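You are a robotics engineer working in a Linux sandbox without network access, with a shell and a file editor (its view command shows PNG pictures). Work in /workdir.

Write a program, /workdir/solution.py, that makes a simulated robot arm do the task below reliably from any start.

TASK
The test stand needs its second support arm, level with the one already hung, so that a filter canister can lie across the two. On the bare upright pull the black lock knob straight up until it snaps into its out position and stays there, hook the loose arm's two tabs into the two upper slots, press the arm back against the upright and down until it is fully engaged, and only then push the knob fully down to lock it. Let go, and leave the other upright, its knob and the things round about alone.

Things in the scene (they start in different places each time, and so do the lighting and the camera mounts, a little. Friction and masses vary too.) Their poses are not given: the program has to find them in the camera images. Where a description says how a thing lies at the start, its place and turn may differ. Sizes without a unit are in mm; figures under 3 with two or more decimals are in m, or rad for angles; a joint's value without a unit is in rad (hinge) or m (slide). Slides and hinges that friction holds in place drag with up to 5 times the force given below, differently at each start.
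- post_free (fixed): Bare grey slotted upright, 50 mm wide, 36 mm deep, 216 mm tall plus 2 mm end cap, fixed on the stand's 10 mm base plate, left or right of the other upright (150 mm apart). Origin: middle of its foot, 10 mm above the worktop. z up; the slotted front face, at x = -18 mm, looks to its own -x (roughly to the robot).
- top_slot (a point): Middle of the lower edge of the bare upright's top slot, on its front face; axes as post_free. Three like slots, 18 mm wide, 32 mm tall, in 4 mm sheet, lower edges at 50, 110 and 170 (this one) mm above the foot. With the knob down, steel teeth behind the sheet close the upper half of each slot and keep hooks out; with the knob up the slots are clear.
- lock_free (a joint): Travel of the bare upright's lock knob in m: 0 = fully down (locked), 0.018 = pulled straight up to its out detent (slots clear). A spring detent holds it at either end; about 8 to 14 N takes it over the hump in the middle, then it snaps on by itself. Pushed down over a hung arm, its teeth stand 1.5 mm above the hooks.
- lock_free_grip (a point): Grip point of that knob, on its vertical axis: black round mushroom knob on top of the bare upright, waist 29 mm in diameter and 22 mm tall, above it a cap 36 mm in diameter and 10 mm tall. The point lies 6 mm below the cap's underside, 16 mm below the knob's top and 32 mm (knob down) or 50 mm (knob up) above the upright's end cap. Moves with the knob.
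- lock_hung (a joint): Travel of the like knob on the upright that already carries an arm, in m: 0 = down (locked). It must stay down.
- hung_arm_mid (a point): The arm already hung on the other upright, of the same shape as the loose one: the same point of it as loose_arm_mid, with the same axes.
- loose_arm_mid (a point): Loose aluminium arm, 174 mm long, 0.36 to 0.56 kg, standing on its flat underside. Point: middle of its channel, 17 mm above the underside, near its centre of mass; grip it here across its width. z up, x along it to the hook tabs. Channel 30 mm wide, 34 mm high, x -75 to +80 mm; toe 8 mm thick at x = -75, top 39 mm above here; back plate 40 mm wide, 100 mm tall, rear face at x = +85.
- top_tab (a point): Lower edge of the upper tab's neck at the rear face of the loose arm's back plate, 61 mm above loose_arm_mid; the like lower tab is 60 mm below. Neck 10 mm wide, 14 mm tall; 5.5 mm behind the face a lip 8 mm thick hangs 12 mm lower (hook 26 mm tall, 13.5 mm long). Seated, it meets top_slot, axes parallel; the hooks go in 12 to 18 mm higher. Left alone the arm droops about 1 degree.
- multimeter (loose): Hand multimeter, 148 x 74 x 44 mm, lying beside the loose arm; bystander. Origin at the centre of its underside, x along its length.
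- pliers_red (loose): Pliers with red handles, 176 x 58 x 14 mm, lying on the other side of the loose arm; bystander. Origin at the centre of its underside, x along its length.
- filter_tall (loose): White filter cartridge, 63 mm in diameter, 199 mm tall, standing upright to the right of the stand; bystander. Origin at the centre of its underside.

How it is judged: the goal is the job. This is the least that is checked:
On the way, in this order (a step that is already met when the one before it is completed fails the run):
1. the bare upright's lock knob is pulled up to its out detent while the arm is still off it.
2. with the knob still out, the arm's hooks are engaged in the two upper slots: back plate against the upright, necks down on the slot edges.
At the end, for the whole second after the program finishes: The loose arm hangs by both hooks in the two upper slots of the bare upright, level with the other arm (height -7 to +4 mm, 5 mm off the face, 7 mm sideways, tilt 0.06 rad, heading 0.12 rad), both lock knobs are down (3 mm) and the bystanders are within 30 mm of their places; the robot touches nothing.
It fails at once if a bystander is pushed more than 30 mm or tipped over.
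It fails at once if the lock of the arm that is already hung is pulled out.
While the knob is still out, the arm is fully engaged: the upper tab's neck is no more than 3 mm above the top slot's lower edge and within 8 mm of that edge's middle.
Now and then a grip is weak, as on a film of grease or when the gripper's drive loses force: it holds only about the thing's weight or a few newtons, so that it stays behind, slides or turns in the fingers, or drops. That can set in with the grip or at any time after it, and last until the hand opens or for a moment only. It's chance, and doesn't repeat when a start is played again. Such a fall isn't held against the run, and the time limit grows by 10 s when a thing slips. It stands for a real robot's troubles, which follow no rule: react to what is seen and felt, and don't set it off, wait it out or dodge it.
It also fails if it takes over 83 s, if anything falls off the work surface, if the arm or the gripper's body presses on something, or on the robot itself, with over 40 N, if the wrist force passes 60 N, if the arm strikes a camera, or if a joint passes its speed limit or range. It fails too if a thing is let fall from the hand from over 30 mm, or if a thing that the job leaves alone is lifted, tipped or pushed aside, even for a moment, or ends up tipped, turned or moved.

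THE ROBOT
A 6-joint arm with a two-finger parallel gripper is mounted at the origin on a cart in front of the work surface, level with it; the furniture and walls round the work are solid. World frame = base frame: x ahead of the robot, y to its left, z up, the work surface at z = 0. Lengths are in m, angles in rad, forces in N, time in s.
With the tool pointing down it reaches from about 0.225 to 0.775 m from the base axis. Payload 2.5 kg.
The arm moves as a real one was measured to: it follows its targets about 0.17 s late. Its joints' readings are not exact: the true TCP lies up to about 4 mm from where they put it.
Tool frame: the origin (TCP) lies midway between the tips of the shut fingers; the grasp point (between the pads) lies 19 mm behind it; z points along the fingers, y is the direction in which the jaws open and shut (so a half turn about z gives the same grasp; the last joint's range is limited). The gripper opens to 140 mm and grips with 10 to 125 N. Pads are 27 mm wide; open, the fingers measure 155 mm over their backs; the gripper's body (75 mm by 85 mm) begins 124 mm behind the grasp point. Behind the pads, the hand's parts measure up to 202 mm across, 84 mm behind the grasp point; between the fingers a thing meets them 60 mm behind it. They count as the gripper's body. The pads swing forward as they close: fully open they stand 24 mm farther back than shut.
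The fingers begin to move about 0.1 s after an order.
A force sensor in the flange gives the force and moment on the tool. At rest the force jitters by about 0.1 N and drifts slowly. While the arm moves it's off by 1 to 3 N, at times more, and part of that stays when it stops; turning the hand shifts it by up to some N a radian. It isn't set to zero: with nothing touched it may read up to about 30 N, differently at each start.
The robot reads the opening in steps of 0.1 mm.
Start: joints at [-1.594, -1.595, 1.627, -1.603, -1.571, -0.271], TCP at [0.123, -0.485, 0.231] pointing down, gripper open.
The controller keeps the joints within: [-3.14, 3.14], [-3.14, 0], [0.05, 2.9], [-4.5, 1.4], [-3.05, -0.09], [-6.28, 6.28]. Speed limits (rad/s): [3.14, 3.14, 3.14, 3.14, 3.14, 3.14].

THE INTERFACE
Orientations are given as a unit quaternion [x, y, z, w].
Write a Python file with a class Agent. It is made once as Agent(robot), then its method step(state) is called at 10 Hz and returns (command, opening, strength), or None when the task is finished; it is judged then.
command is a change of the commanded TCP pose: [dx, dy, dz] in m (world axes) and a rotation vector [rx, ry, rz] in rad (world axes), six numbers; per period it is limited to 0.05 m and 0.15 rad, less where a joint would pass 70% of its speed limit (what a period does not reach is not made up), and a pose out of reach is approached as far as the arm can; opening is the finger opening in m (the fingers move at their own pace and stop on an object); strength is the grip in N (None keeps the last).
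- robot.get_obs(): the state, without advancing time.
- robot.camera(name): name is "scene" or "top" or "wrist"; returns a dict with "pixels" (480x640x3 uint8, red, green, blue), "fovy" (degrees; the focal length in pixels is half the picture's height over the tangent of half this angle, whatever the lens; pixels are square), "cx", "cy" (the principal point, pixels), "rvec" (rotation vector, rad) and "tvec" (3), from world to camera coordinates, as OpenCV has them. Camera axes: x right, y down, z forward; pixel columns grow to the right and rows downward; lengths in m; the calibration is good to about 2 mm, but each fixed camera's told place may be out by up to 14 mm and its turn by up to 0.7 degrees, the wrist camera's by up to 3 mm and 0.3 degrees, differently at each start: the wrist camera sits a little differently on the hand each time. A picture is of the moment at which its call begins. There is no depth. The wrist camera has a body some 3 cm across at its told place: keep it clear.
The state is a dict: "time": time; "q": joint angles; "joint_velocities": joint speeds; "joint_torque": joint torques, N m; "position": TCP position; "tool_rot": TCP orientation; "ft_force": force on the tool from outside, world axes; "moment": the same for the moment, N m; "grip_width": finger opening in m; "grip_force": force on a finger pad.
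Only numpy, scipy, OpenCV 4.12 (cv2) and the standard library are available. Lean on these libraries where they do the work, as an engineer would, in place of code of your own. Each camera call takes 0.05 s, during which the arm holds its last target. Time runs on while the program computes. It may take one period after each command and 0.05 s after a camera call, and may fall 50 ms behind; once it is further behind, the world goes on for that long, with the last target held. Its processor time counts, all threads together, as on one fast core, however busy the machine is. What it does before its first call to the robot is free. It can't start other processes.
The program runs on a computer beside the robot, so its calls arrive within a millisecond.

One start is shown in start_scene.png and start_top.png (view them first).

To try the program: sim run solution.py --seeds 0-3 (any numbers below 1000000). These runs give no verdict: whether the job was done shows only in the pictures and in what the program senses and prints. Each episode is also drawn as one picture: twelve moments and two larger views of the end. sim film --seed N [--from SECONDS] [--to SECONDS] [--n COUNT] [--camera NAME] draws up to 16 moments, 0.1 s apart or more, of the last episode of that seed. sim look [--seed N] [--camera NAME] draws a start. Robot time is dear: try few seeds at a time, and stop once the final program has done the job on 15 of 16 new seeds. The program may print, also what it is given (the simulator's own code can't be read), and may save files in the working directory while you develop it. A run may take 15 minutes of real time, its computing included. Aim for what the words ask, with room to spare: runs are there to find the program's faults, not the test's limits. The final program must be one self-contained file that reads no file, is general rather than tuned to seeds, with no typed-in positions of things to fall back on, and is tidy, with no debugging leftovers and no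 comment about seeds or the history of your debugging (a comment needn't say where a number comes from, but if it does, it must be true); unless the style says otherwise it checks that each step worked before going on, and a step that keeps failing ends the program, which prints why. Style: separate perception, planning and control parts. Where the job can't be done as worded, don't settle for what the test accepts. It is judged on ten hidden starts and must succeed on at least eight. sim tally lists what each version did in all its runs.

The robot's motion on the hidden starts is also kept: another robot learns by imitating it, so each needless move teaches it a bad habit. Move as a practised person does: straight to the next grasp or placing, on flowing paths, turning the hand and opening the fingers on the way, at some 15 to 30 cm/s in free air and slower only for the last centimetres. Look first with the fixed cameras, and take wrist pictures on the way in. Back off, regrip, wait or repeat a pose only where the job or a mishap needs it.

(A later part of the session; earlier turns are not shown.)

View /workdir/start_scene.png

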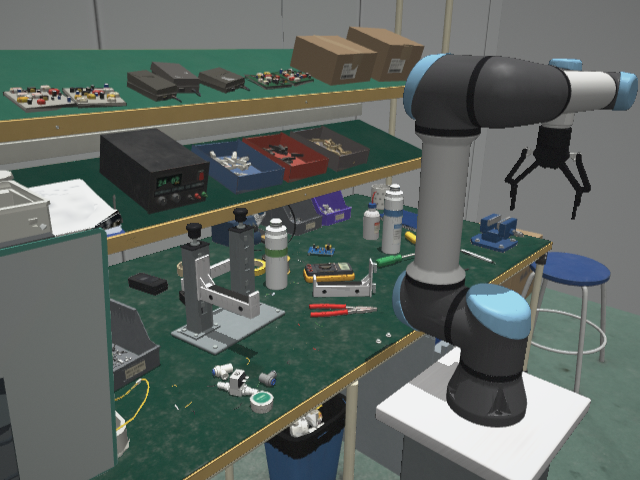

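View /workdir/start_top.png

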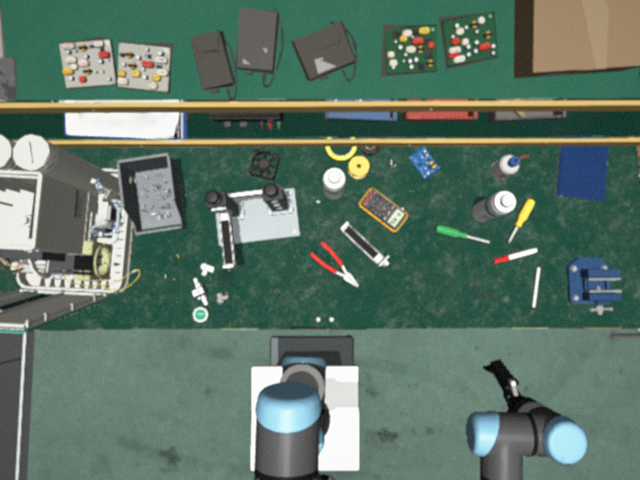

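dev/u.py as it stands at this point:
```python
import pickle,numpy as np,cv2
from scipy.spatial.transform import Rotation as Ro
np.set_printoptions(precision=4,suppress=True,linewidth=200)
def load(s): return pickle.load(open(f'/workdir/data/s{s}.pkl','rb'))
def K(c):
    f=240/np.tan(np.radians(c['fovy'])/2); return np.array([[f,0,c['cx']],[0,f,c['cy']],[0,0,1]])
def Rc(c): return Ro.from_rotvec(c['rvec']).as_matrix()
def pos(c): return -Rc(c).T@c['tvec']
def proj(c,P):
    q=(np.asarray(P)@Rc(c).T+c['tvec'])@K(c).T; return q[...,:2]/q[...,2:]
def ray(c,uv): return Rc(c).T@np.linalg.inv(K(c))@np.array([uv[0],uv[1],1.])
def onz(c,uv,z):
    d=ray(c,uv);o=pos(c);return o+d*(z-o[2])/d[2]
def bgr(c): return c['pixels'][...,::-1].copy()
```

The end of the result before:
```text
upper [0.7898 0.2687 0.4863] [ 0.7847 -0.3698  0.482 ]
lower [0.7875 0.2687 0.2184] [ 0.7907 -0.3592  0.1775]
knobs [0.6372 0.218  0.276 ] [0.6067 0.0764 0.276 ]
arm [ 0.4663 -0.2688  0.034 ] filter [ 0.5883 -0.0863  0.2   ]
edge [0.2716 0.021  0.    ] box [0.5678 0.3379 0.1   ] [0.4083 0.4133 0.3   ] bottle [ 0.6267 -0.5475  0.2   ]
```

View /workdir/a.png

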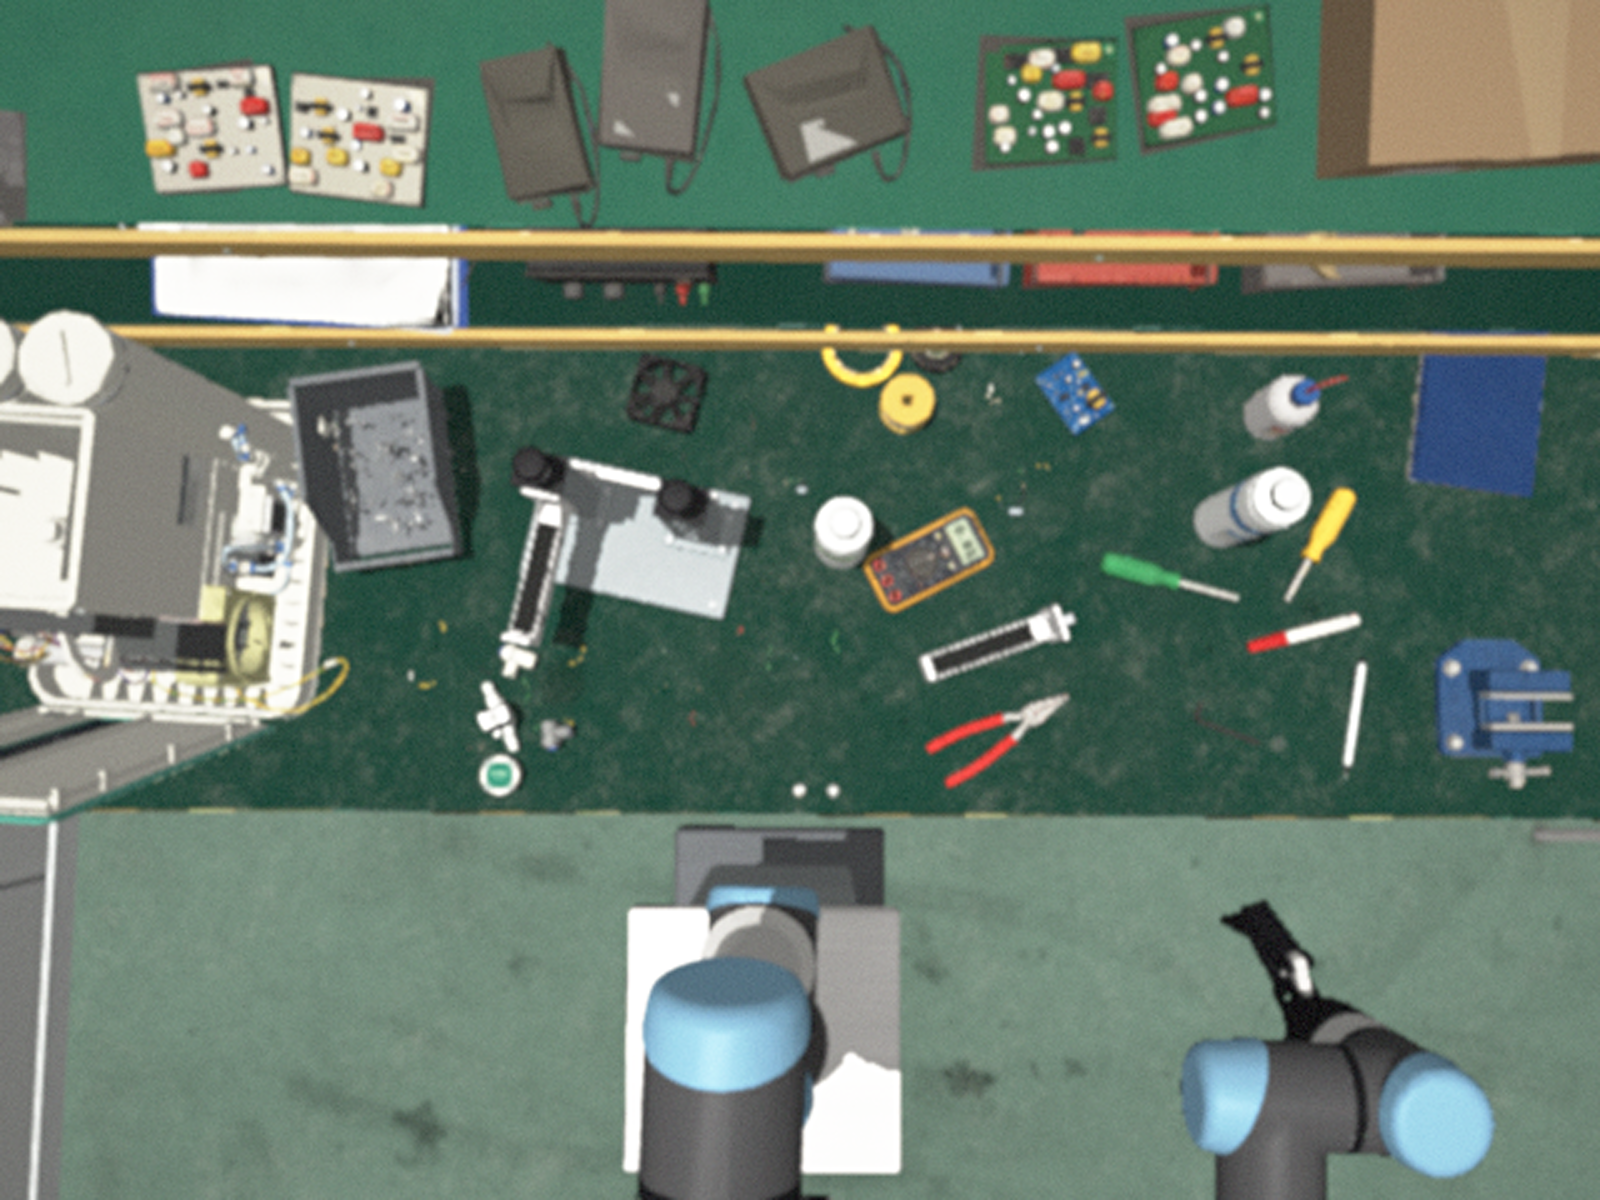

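```bash
cd /workdir; cat > dev/survey.py <<'E'
import pickle,numpy as np
from scipy.spatial.transform import Rotation as Ro
def down(yaw,pitch=0,roll=0): return Ro.from_euler('z',yaw)*Ro.from_euler('y',pitch)*Ro.from_euler('x',roll)*Ro.from_euler('y',np.pi)
class Agent:
    def __init__(s,r):
        s.r=r;st=r.get_obs();s.p=st['position'].copy();s.R=Ro.from_quat(st['tool_rot']);s.g=s.run();s.o=.14;s.pics=[];s.log=[]
    def step(s,st):
        s.st=st;s.log.append((dict(st),s.p.copy(),s.R.as_quat()))
        c=next(s.g,None)
        if c is None:
            pickle.dump((s.pics,s.log),open('/workdir/data/survey.pkl','wb'));return None
        return c,s.o,40
    def go(s,p,R,v=.25):
        p=np.array(p);d=p-s.p;w=(R*s.R.inv()).as_rotvec()
        n=int(max(np.linalg.norm(d)/v,np.linalg.norm(w)/.9,.5)*10)+1
        t=np.linspace(0,1,n+1);t=t*t*(3-2*t)
        for k in np.diff(t):
            s.p=s.p+d*k;s.R=Ro.from_rotvec(w*k)*s.R
            yield np.r_[d*k,w*k]
        for _ in range(4): yield np.zeros(6)
        c=s.r.camera('wrist');c['st']=s.r.get_obs();s.pics.append(c)
    def run(s):
        a=np.radians(-70);y=np.radians(-12)
        A=np.array([.466,-.269,0]);P=np.array([.607,.076,0])
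        def at(O,yaw,d): return O+Ro.from_euler('z',yaw).apply(d)
        yield from s.go([.35,-.35,.3],down(0))
        s.o=.07
        yield from s.go(at(A,0,[0,0,.2]),down(a+np.pi/2))
        yield from s.go(at(A,0,[0,0,.1]),down(a+np.pi/2))
        yield from s.go(at(A,a,[0,0,.15]),down(a))
        yield from s.go(at(A,a,[0,0,.07]),down(a))
        s.o=.14
        yield from s.go(at(A,a,[.07,0,.13]),down(a))
        s.o=.07
        yield from s.go([.45,-.1,.32],down(y))
        yield from s.go(at(P,y,[-.12,-.05,.32]),down(y))
        yield from s.go(at(P,y,[-.05,0,.32]),down(y))
        yield from s.go(at(P,y,[0,0,.30]),down(y))
        s.o=.14
        yield from s.go(at(P,y,[0,.075,.32]),down(y))
        yield from s.go(at(P,y,[-.1,.075,.28]),down(y))
        yield from s.go(at(P,y,[-.1,0,.25]),down(y,-.5))
        yield from s.go(at(P,y,[-.1,0,.30]),down(y+np.pi/2))
E
sim run dev/survey.py --seeds 0; cd dev; python -c "
from u import *
p,l=pickle.load(open('../data/survey.pkl','rb'))
t=[bgr(c) for c in p];t+=[t[0]*0]
cv2.imwrite('../a.png',np.vstack([np.hstack(t[3*k:3*k+3]) for k in range(2)]))
cv2.imwrite('../b.png',np.vstack([np.hstack(t[3*k:3*k+3]) for k in range(2,5)]))
for st,pp,q in l[:60]: print(round(st['time'],2),(st['position']-pp)*1000,st['ft_force'],st['moment'],st['q'],st['grip_width'])
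"
```

View /workdir/a.png

View /workdir/b.png

```text
seed 0: ran (20.9 s)
  peaks (forces smoothed over 0.04 s; joint_speed as a share of its limit): {'wrist_N': 1.62, 'joint_speed': 0.53}
seed 0 drawn, picture: /workdir/pics/film_27_0.png
1 run
0.0 [0. 0. 0.] [ 3.2353  5.6267 -9.387 ] [ 0.1949 -0.0225  0.055 ] [-1.5943 -1.5945  1.6272 -1.6035 -1.5708 -0.2713] 0.14003000000000002
0.1 [-1.3551 -0.8026 -0.4236] [ 2.9971  5.2834 -9.28  ] [ 0.1809 -0.0018  0.0501] [-1.594  -1.5946  1.6272 -1.6034 -1.5708 -0.2699] 0.14003000000000002
0.2 [-4.6105 -2.6833 -1.433 ] [  1.6026   5.691  -10.0245] [0.1738 0.0476 0.0706] [-1.5918 -1.5954  1.6272 -1.6024 -1.5708 -0.2588] 0.14003000000000002
0.3 [-8.3671 -4.9454 -2.5791] [ 1.8284  4.6519 -9.429 ] [0.1329 0.0572 0.0648] [-1.5856 -1.5978  1.6273 -1.6001 -1.5708 -0.2278] 0.14003000000000002
0.4 [-11.9684  -7.1132  -3.6689] [ 2.4187  5.1777 -8.9828] [0.1458 0.0169 0.0358] [-1.5744 -1.602   1.6271 -1.5958 -1.5708 -0.1734] 0.14003000000000002
0.5 [-15.1909  -9.0782  -4.6519] [ 3.2062  4.9739 -9.5882] [0.1593 0.0123 0.0574] [-1.5582 -1.6075  1.6265 -1.5896 -1.5708 -0.0959] 0.14003000000000002
0.6 [-17.9774 -10.7946  -5.4894] [ 3.0353  4.5524 -9.8331] [ 0.1788 -0.0109  0.0594] [-1.5374 -1.614   1.6252 -1.5818 -1.5708  0.0027] 0.14003000000000002
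0.7 [-20.3021 -12.2489  -6.1922] [ 2.9879  4.7594 -9.8656] [ 0.1891 -0.0281  0.072 ] [-1.5123 -1.6209  1.6228 -1.5726 -1.5708  0.1197] 0.14003000000000002
0.8 [-22.1671 -13.4266  -6.7615] [  3.9745   4.9991 -10.0856] [ 0.1932 -0.0699  0.0635] [-1.4834 -1.6275  1.619  -1.5622 -1.5708  0.2524] 0.14003000000000002
0.9 [-23.5822 -14.3304  -7.1902] [  4.715    3.9541 -10.0866] [ 0.201  -0.0873  0.0681] [-1.4512 -1.6333  1.6135 -1.5509 -1.5708  0.398 ] 0.14003000000000002
1.0 [-24.5378 -14.9497  -7.4853] [  5.6267   4.09   -10.6495] [ 0.1856 -0.1091  0.0708] [-1.4163 -1.638   1.6061 -1.5389 -1.5708  0.5536] 0.14003000000000002
1.1 [-25.0389 -15.2905  -7.6259] [  6.1407   3.4054 -10.2115] [ 0.1839 -0.1322  0.0619] [-1.3794 -1.6411  1.5968 -1.5266 -1.5708  0.7161] 0.14003000000000002
1.2 [-25.0869 -15.3413  -7.6448] [  7.6243   3.8687 -10.4522] [ 0.1795 -0.1712  0.0875] [-1.3411 -1.6424  1.5856 -1.5141 -1.5708  0.8824] 0.14003000000000002
1.3 [-24.6845 -15.1086  -7.5124] [ 5.4942  2.0034 -9.8678] [ 0.1751 -0.1714  0.0584] [-1.3023 -1.6418  1.5727 -1.5017 -1.5708  1.0495] 0.14003000000000002
1.4 [-23.8219 -14.5858  -7.2392] [  7.0915   3.3814 -10.4246] [ 0.1669 -0.2242  0.0697] [-1.2638 -1.6394  1.5582 -1.4897 -1.5708  1.2141] 0.14003000000000002
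1.5 [-22.5071 -13.7714  -6.8339] [ 7.297   2.274  -9.8542] [ 0.1693 -0.2444  0.0658] [-1.2264 -1.6354  1.5427 -1.4782 -1.5708  1.373 ] 0.14003000000000002
1.6 [-20.7273 -12.6769  -6.2856] [  7.3877   1.7213 -10.0225] [ 0.1162 -0.2609  0.078 ] [-1.191  -1.6301  1.5267 -1.4674 -1.5708  1.523 ] 0.14003000000000002
1.7 [-18.4881 -11.2966  -5.5937] [ 6.9549 -0.4915 -9.8504] [ 0.0827 -0.2523  0.07  ] [-1.1585 -1.6239  1.5106 -1.4576 -1.5708  1.6609] 0.14003000000000002
1.8 [-15.7882  -9.6289  -4.7849] [ 6.8822 -0.6841 -9.9647] [ 0.0822 -0.271   0.0709] [-1.1295 -1.6174  1.4954 -1.4488 -1.5708  1.7837] 0.14003000000000002
1.9 [-12.6244  -7.6891  -3.8058] [ 7.752  -1.2737 -9.7196] [ 0.0718 -0.2866  0.0735] [-1.1049 -1.6112  1.4816 -1.4414 -1.5708  1.8881] 0.14003000000000002
2.0 [-8.9869 -5.4666 -2.7115] [ 6.9147 -1.4929 -9.8056] [ 0.0835 -0.2901  0.0714] [-1.0854 -1.6057  1.4702 -1.4354 -1.5708  1.9711] 0.14003000000000002
2.1 [-4.883  -2.9756 -1.4662] [ 6.5895 -1.6452 -9.6697] [ 0.0635 -0.3038  0.0679] [-1.0716 -1.6016  1.4619 -1.4312 -1.5707  2.0296] 0.14003000000000002
2.2 [-1.7748 -1.0925 -0.5351] [ 6.2416 -1.4748 -9.7632] [ 0.0888 -0.2795  0.0576] [-1.0639 -1.5993  1.4572 -1.4288 -1.5708  2.0622] 0.14003000000000002
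2.3 [-0.5499 -0.3493 -0.1663] [ 5.8261 -1.1932 -9.6891] [ 0.057  -0.2471  0.0472] [-1.0609 -1.5983  1.4553 -1.4279 -1.5708  2.0755] 0.14003000000000002
2.4 [-0.168  -0.1037 -0.0568] [  6.1506  -1.5228 -10.1966] [ 0.0436 -0.2242  0.0641] [-1.06   -1.598   1.4547 -1.4276 -1.5708  2.08  ] 0.14003000000000002
2.5 [-0.0519 -0.0302 -0.0197] [ 6.0813 -1.9555 -9.7813] [ 0.0377 -0.2344  0.0715] [-1.0597 -1.5979  1.4545 -1.4274 -1.5708  2.0814] 0.14003000000000002
2.65 [-5.8664 -4.1843  5.1078] [ 6.4308 -2.3436 -9.6502] [-0.0257 -0.1696  0.0666] [-1.0582 -1.5977  1.4555 -1.4288 -1.5709  2.0816] 0.14003000000000002
2.75 [-17.9292 -12.8521  15.6337] [ 5.5069 -2.2735 -9.2983] [-0.0897 -0.0796  0.0572] [-1.0469 -1.5964  1.464  -1.4391 -1.5709  2.0796] 0.1177
2.85 [-28.7975 -20.8976  25.1812] [ 5.8807 -3.6333 -8.3249] [-0.0656 -0.1136  0.07  ] [-1.0175 -1.5916  1.485  -1.4651 -1.5709  2.0741] 0.09262000000000001
2.95 [-34.9672 -25.6968  30.6731] [ 6.7268 -1.6866 -8.1002] [-0.0164 -0.157   0.066 ] [-0.9714 -1.581   1.515  -1.5055 -1.5709  2.065 ] 0.07073
3.05 [-35.3479 -26.2495  31.0947] [ 7.3995 -2.4467 -8.7478] [ 0.0529 -0.2726  0.0628] [-0.9165 -1.5636  1.5463 -1.5539 -1.5708  2.0533] 0.06996000000000001
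3.15 [-29.672  -22.1375  26.0879] [  7.9994  -0.1345 -10.6981] [ 0.1306 -0.3154  0.0584] [-0.8622 -1.5414  1.5728 -1.602  -1.5707  2.0405] 0.06996000000000001
3.25 [-17.8237 -13.2699  15.5499] [ 8.4077 -0.1363 -9.7455] [ 0.1921 -0.3988  0.0636] [-0.8179 -1.5198  1.5912 -1.6415 -1.5706  2.0292] 0.06996000000000001
3.35 [-6.7438 -4.9076  5.71  ] [ 7.7528 -0.6161 -9.8226] [ 0.1738 -0.3762  0.0696] [-0.7912 -1.5054  1.601  -1.6654 -1.5706  2.022 ] 0.06996000000000001
3.45 [-2.1866 -1.4708  1.7516] [ 6.9263  0.1733 -9.4097] [ 0.1334 -0.2771  0.0588] [-0.7802 -1.4994  1.6048 -1.6755 -1.5707  2.0189] 0.06996000000000001
3.55 [-0.6736 -0.4254  0.5168] [ 6.9161  0.1879 -9.5313] [ 0.1289 -0.2338  0.0586] [-0.7767 -1.4975  1.606  -1.679  -1.5708  2.0178] 0.06996000000000001
3.65 [-0.2058 -0.1254  0.1536] [ 6.6575  0.1583 -9.7244] [ 0.1097 -0.2172  0.0613] [-0.7757 -1.4969  1.6063 -1.6801 -1.5708  2.0175] 0.06996000000000001
3.8 [ 0.0378 -0.0899  6.8807] [ 6.9309 -0.2694 -8.9048] [ 0.0866 -0.2368  0.0718] [-0.7753 -1.4966  1.6079 -1.6824 -1.5708  2.0174] 0.06996000000000001
3.9 [ 0.2111 -0.2246 20.4339] [ 7.465  -0.5354 -8.6313] [ 0.0869 -0.2489  0.0778] [-0.7752 -1.4952  1.6193 -1.6958 -1.5708  2.0173] 0.06996000000000001
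4.0 [ 0.3882 -0.3719 31.5506] [ 6.3124  0.997  -8.3413] [ 0.108  -0.246   0.0865] [-0.7752 -1.4905  1.6476 -1.7291 -1.5708  2.0173] 0.06996000000000001
4.1 [ 0.4852 -0.4612 35.8177] [ 7.5785 -0.8222 -8.8839] [ 0.086  -0.2413  0.0716] [-0.7752 -1.4814  1.6889 -1.779  -1.5708  2.0173] 0.06996000000000001
4.2 [ 0.4293 -0.4209 32.0269] [ 7.9485 -0.4547 -8.678 ] [ 0.0994 -0.2419  0.0647] [-0.7752 -1.4687  1.7332 -1.8354 -1.5708  2.0173] 0.06996000000000001
4.3 [ 0.1849 -0.1901 19.6815] [  7.835  -0.214 -10.62 ] [ 0.1083 -0.2622  0.0827] [-0.7752 -1.4553  1.7706 -1.8853 -1.5708  2.0173] 0.06996000000000001
4.4 [-0.0601  0.0411  7.3157] [  6.5183   0.25   -10.375 ] [ 0.0913 -0.2373  0.0822] [-0.7752 -1.4462  1.7935 -1.917  -1.5708  2.0173] 0.06996000000000001
4.5 [-0.0753  0.056   2.2675] [ 7.8289 -0.1582 -9.2576] [ 0.0839 -0.2535  0.0688] [-0.7752 -1.4423  1.8028 -1.9306 -1.5708  2.0173] 0.06996000000000001
4.6 [-0.0434  0.0335  0.6737] [ 7.6031  0.1709 -9.1239] [ 0.1013 -0.2441  0.0763] [-0.7752 -1.4411  1.8059 -1.9353 -1.5708  2.0173] 0.06996000000000001
4.7 [-0.0189  0.0095  0.2023] [ 6.9514  0.2384 -8.9335] [ 0.0922 -0.2295  0.0633] [-0.7752 -1.4407  1.8069 -1.9368 -1.5708  2.0173] 0.06996000000000001
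4.85 [-0.0112  0.0107 -0.3815] [ 7.2352 -0.504  -9.2894] [ 0.0961 -0.2428  0.0817] [-0.7752 -1.4407  1.8072 -1.9372 -1.5708  2.0187] 0.06996000000000001
4.95 [-0.0407  0.0397 -1.3717] [ 7.3683  0.3101 -9.7396] [ 0.1095 -0.2506  0.0799] [-0.7752 -1.4409  1.8066 -1.9364 -1.5708  2.029 ] 0.06996000000000001
5.05 [-0.0238  0.0144 -2.4683] [ 7.1793 -0.4263 -9.4564] [ 0.099  -0.2562  0.093 ] [-0.7752 -1.4417  1.8051 -1.9341 -1.5708  2.0575] 0.06996000000000001
5.15 [-0.0222  0.0127 -3.4965] [  5.8616  -0.9285 -10.4107] [ 0.0658 -0.2329  0.0715] [-0.7752 -1.443   1.8023 -1.93   -1.5708  2.1072] 0.06996000000000001
5.25 [-0.0179  0.0085 -4.3906] [ 6.9203 -2.4618 -9.9891] [ 0.0587 -0.2223  0.0671] [-0.7752 -1.4449  1.7984 -1.9242 -1.5708  2.177 ] 0.06996000000000001
5.35 [-0.0132  0.0039 -5.1307] [ 7.218  -0.834  -9.0065] [ 0.0764 -0.2477  0.0699] [-0.7752 -1.4472  1.7935 -1.917  -1.5708  2.2646] 0.06996000000000001
5.45 [-0.0086 -0.0006 -5.7144] [ 6.5131 -1.8768 -9.6789] [ 0.04   -0.2554  0.0702] [-0.7752 -1.4498  1.7877 -1.9086 -1.5708  2.3668] 0.06996000000000001
5.55 [ 0.0008 -0.001  -6.135 ] [ 6.6481 -1.7018 -8.7916] [ 0.0443 -0.2665  0.0651] [-0.7752 -1.4527  1.7811 -1.8992 -1.5708  2.4805] 0.06996000000000001
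5.65 [ 0.0089 -0.009  -6.3935] [ 5.4242 -2.9029 -9.446 ] [ 0.0041 -0.2454  0.0648] [-0.7752 -1.4556  1.774  -1.8891 -1.5708  2.6025] 0.06996000000000001
5.75 [ 0.0106 -0.0106 -6.4903] [ 6.0213 -3.6566 -9.7155] [-0.0162 -0.246   0.0612] [-0.7752 -1.4586  1.7665 -1.8787 -1.5708  2.7297] 0.06996000000000001
5.85 [ 0.0156 -0.0155 -6.4226] [  5.5981  -3.9376 -10.4567] [-0.034  -0.2394  0.0784] [-0.7752 -1.4616  1.7589 -1.8681 -1.5708  2.8586] 0.06996000000000001
5.95 [ 0.0172 -0.0259 -6.191 ] [ 5.8474 -4.3424 -9.7855] [-0.0714 -0.2425  0.0768] [-0.7752 -1.4644  1.7512 -1.8576 -1.5708  2.9862] 0.06996000000000001
6.05 [ 0.02   -0.0198 -5.807 ] [ 3.8341 -4.5214 -9.8175] [-0.0917 -0.2094  0.0638] [-0.7752 -1.467   1.7437 -1.8475 -1.5708  3.1092] 0.06996000000000001
```

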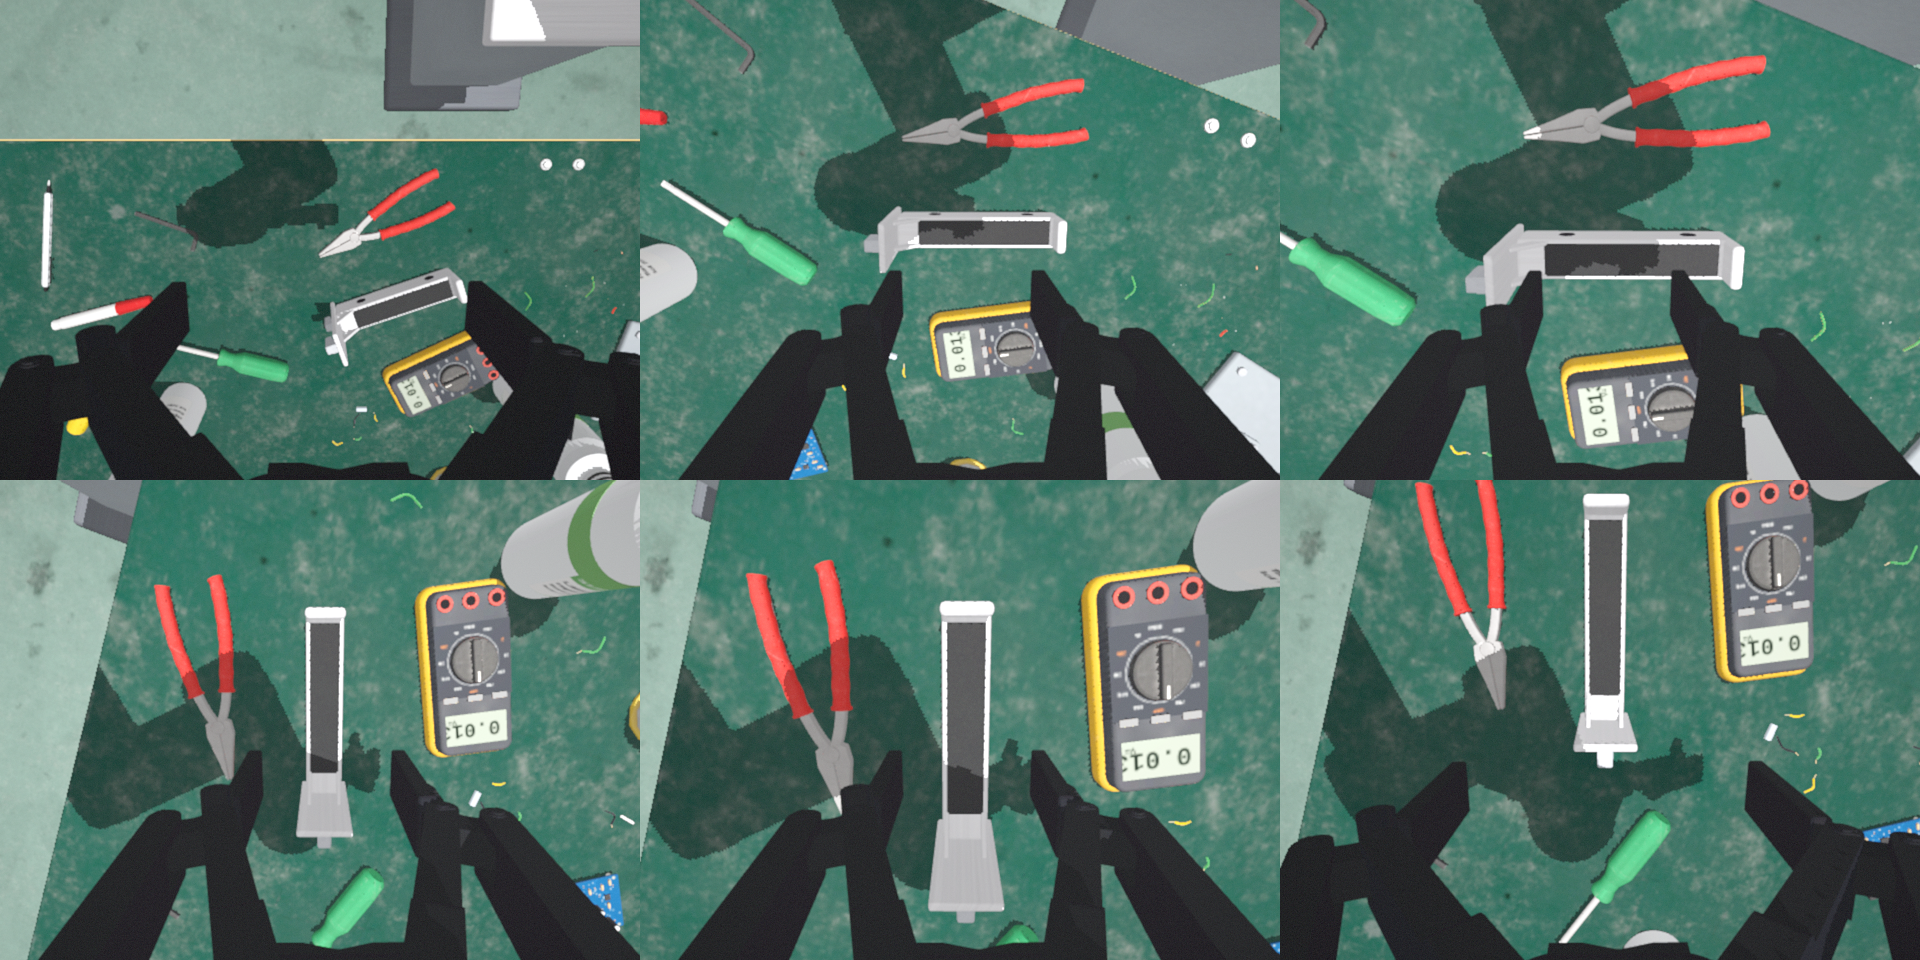

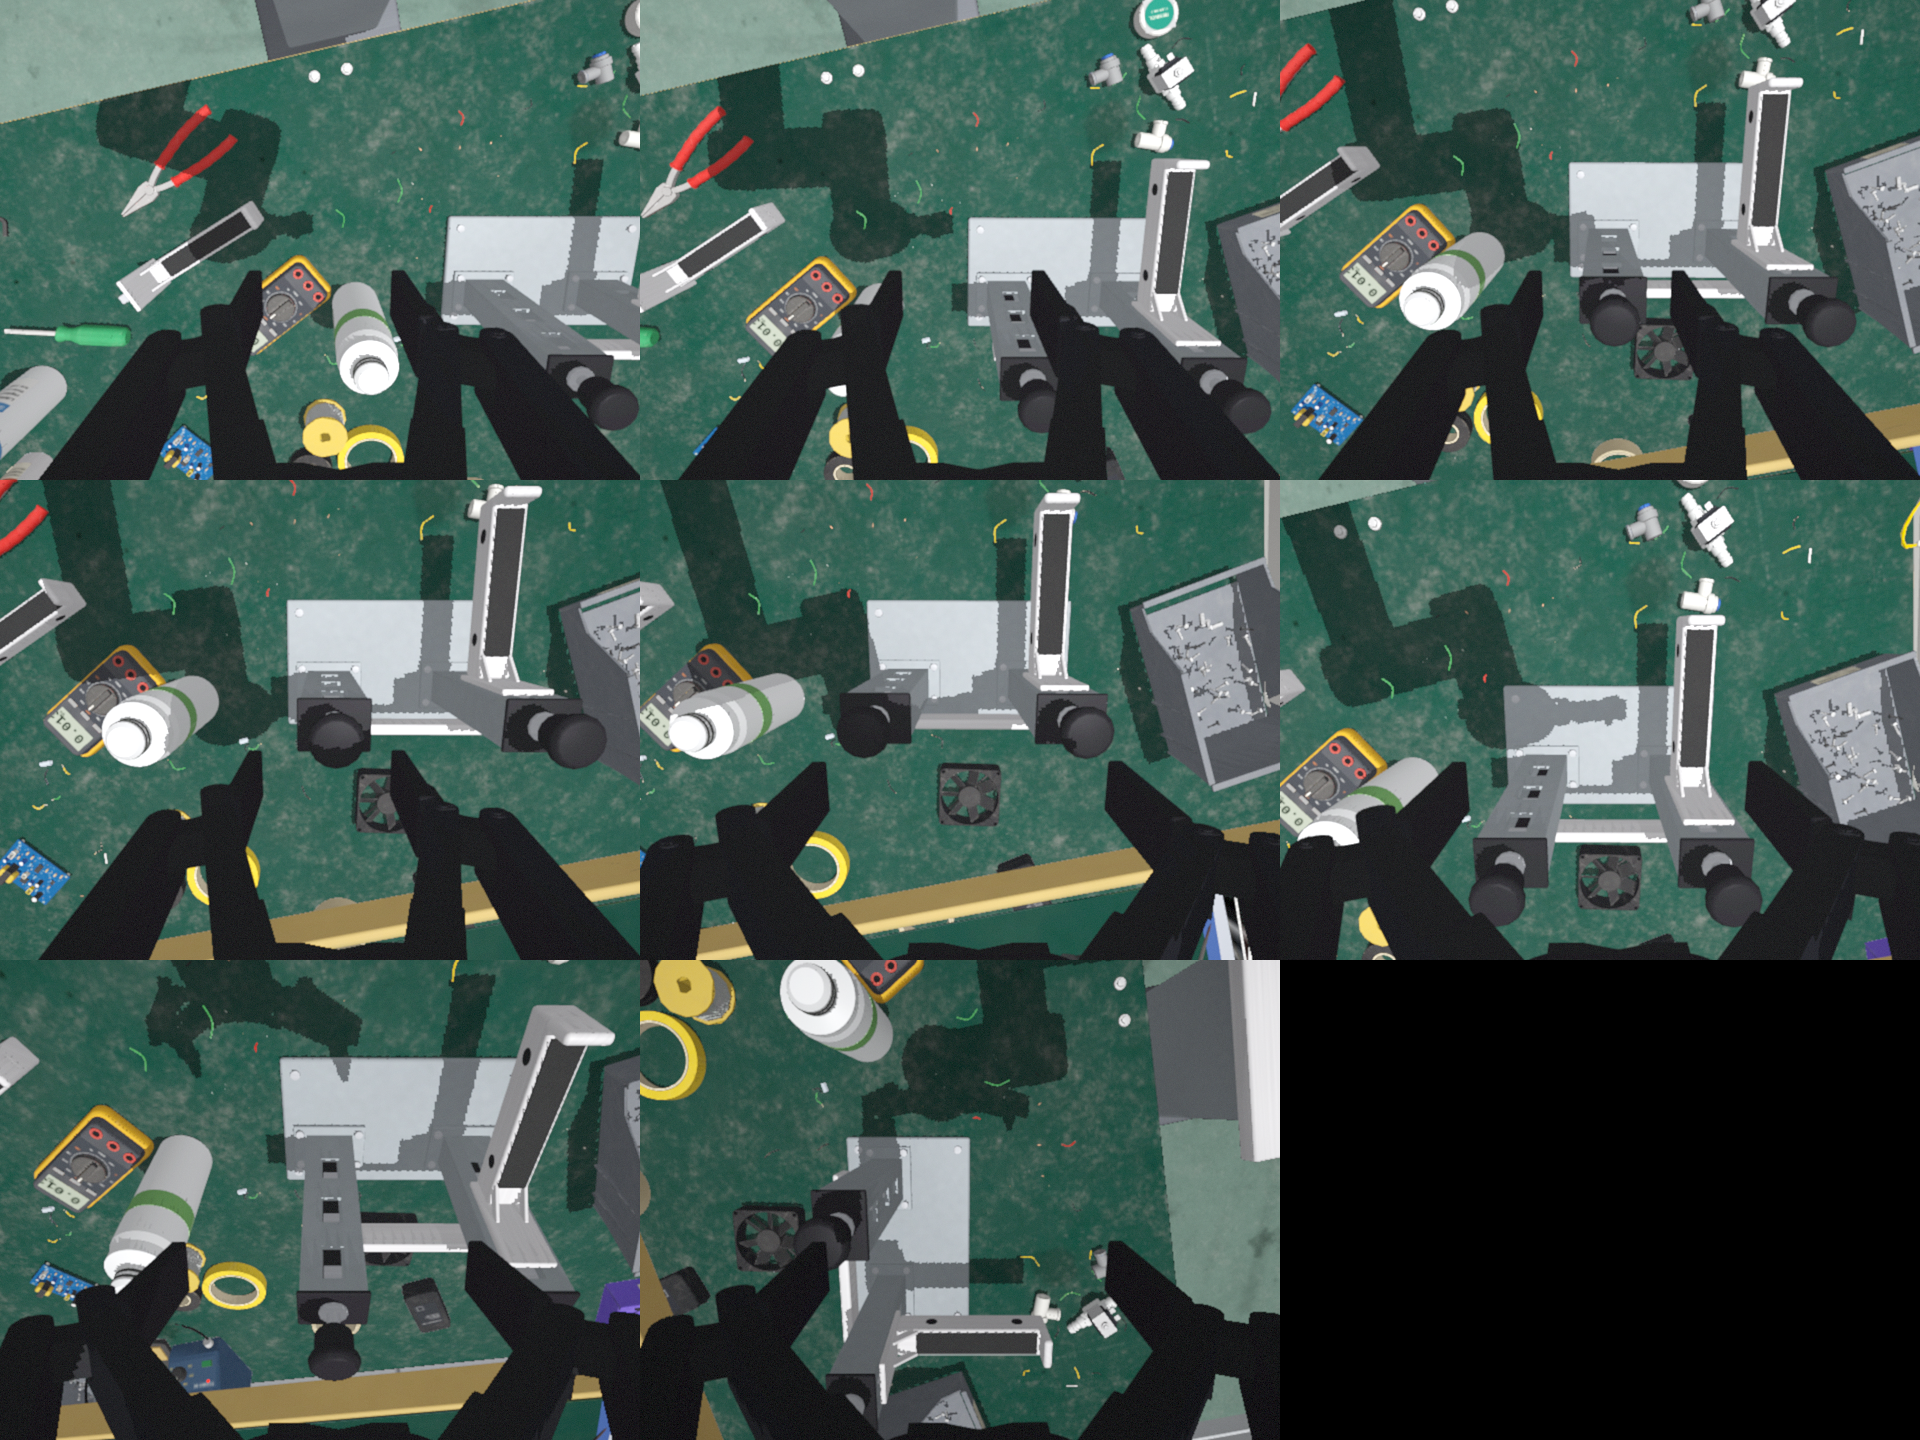

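```bash
cd /workdir/dev; python -c "
from u import *
p,l=pickle.load(open('../data/survey.pkl','rb'))
def z(i,x,y,w,h,f): return cv2.resize(bgr(p[i])[y:y+h,x:x+w],None,fx=f,fy=f,interpolation=cv2.INTER_CUBIC)
cv2.imwrite('../a.png',np.hstack([z(12,260,30,380,410,3),z(4,240,50,170,410,3)]))
cv2.imwrite('../b.png',np.vstack([z(2,170,200,320,120,5),z(0,310,255,160,120,10)[100:1100]]))
"
```

View /workdir/a.png

View /workdir/b.png

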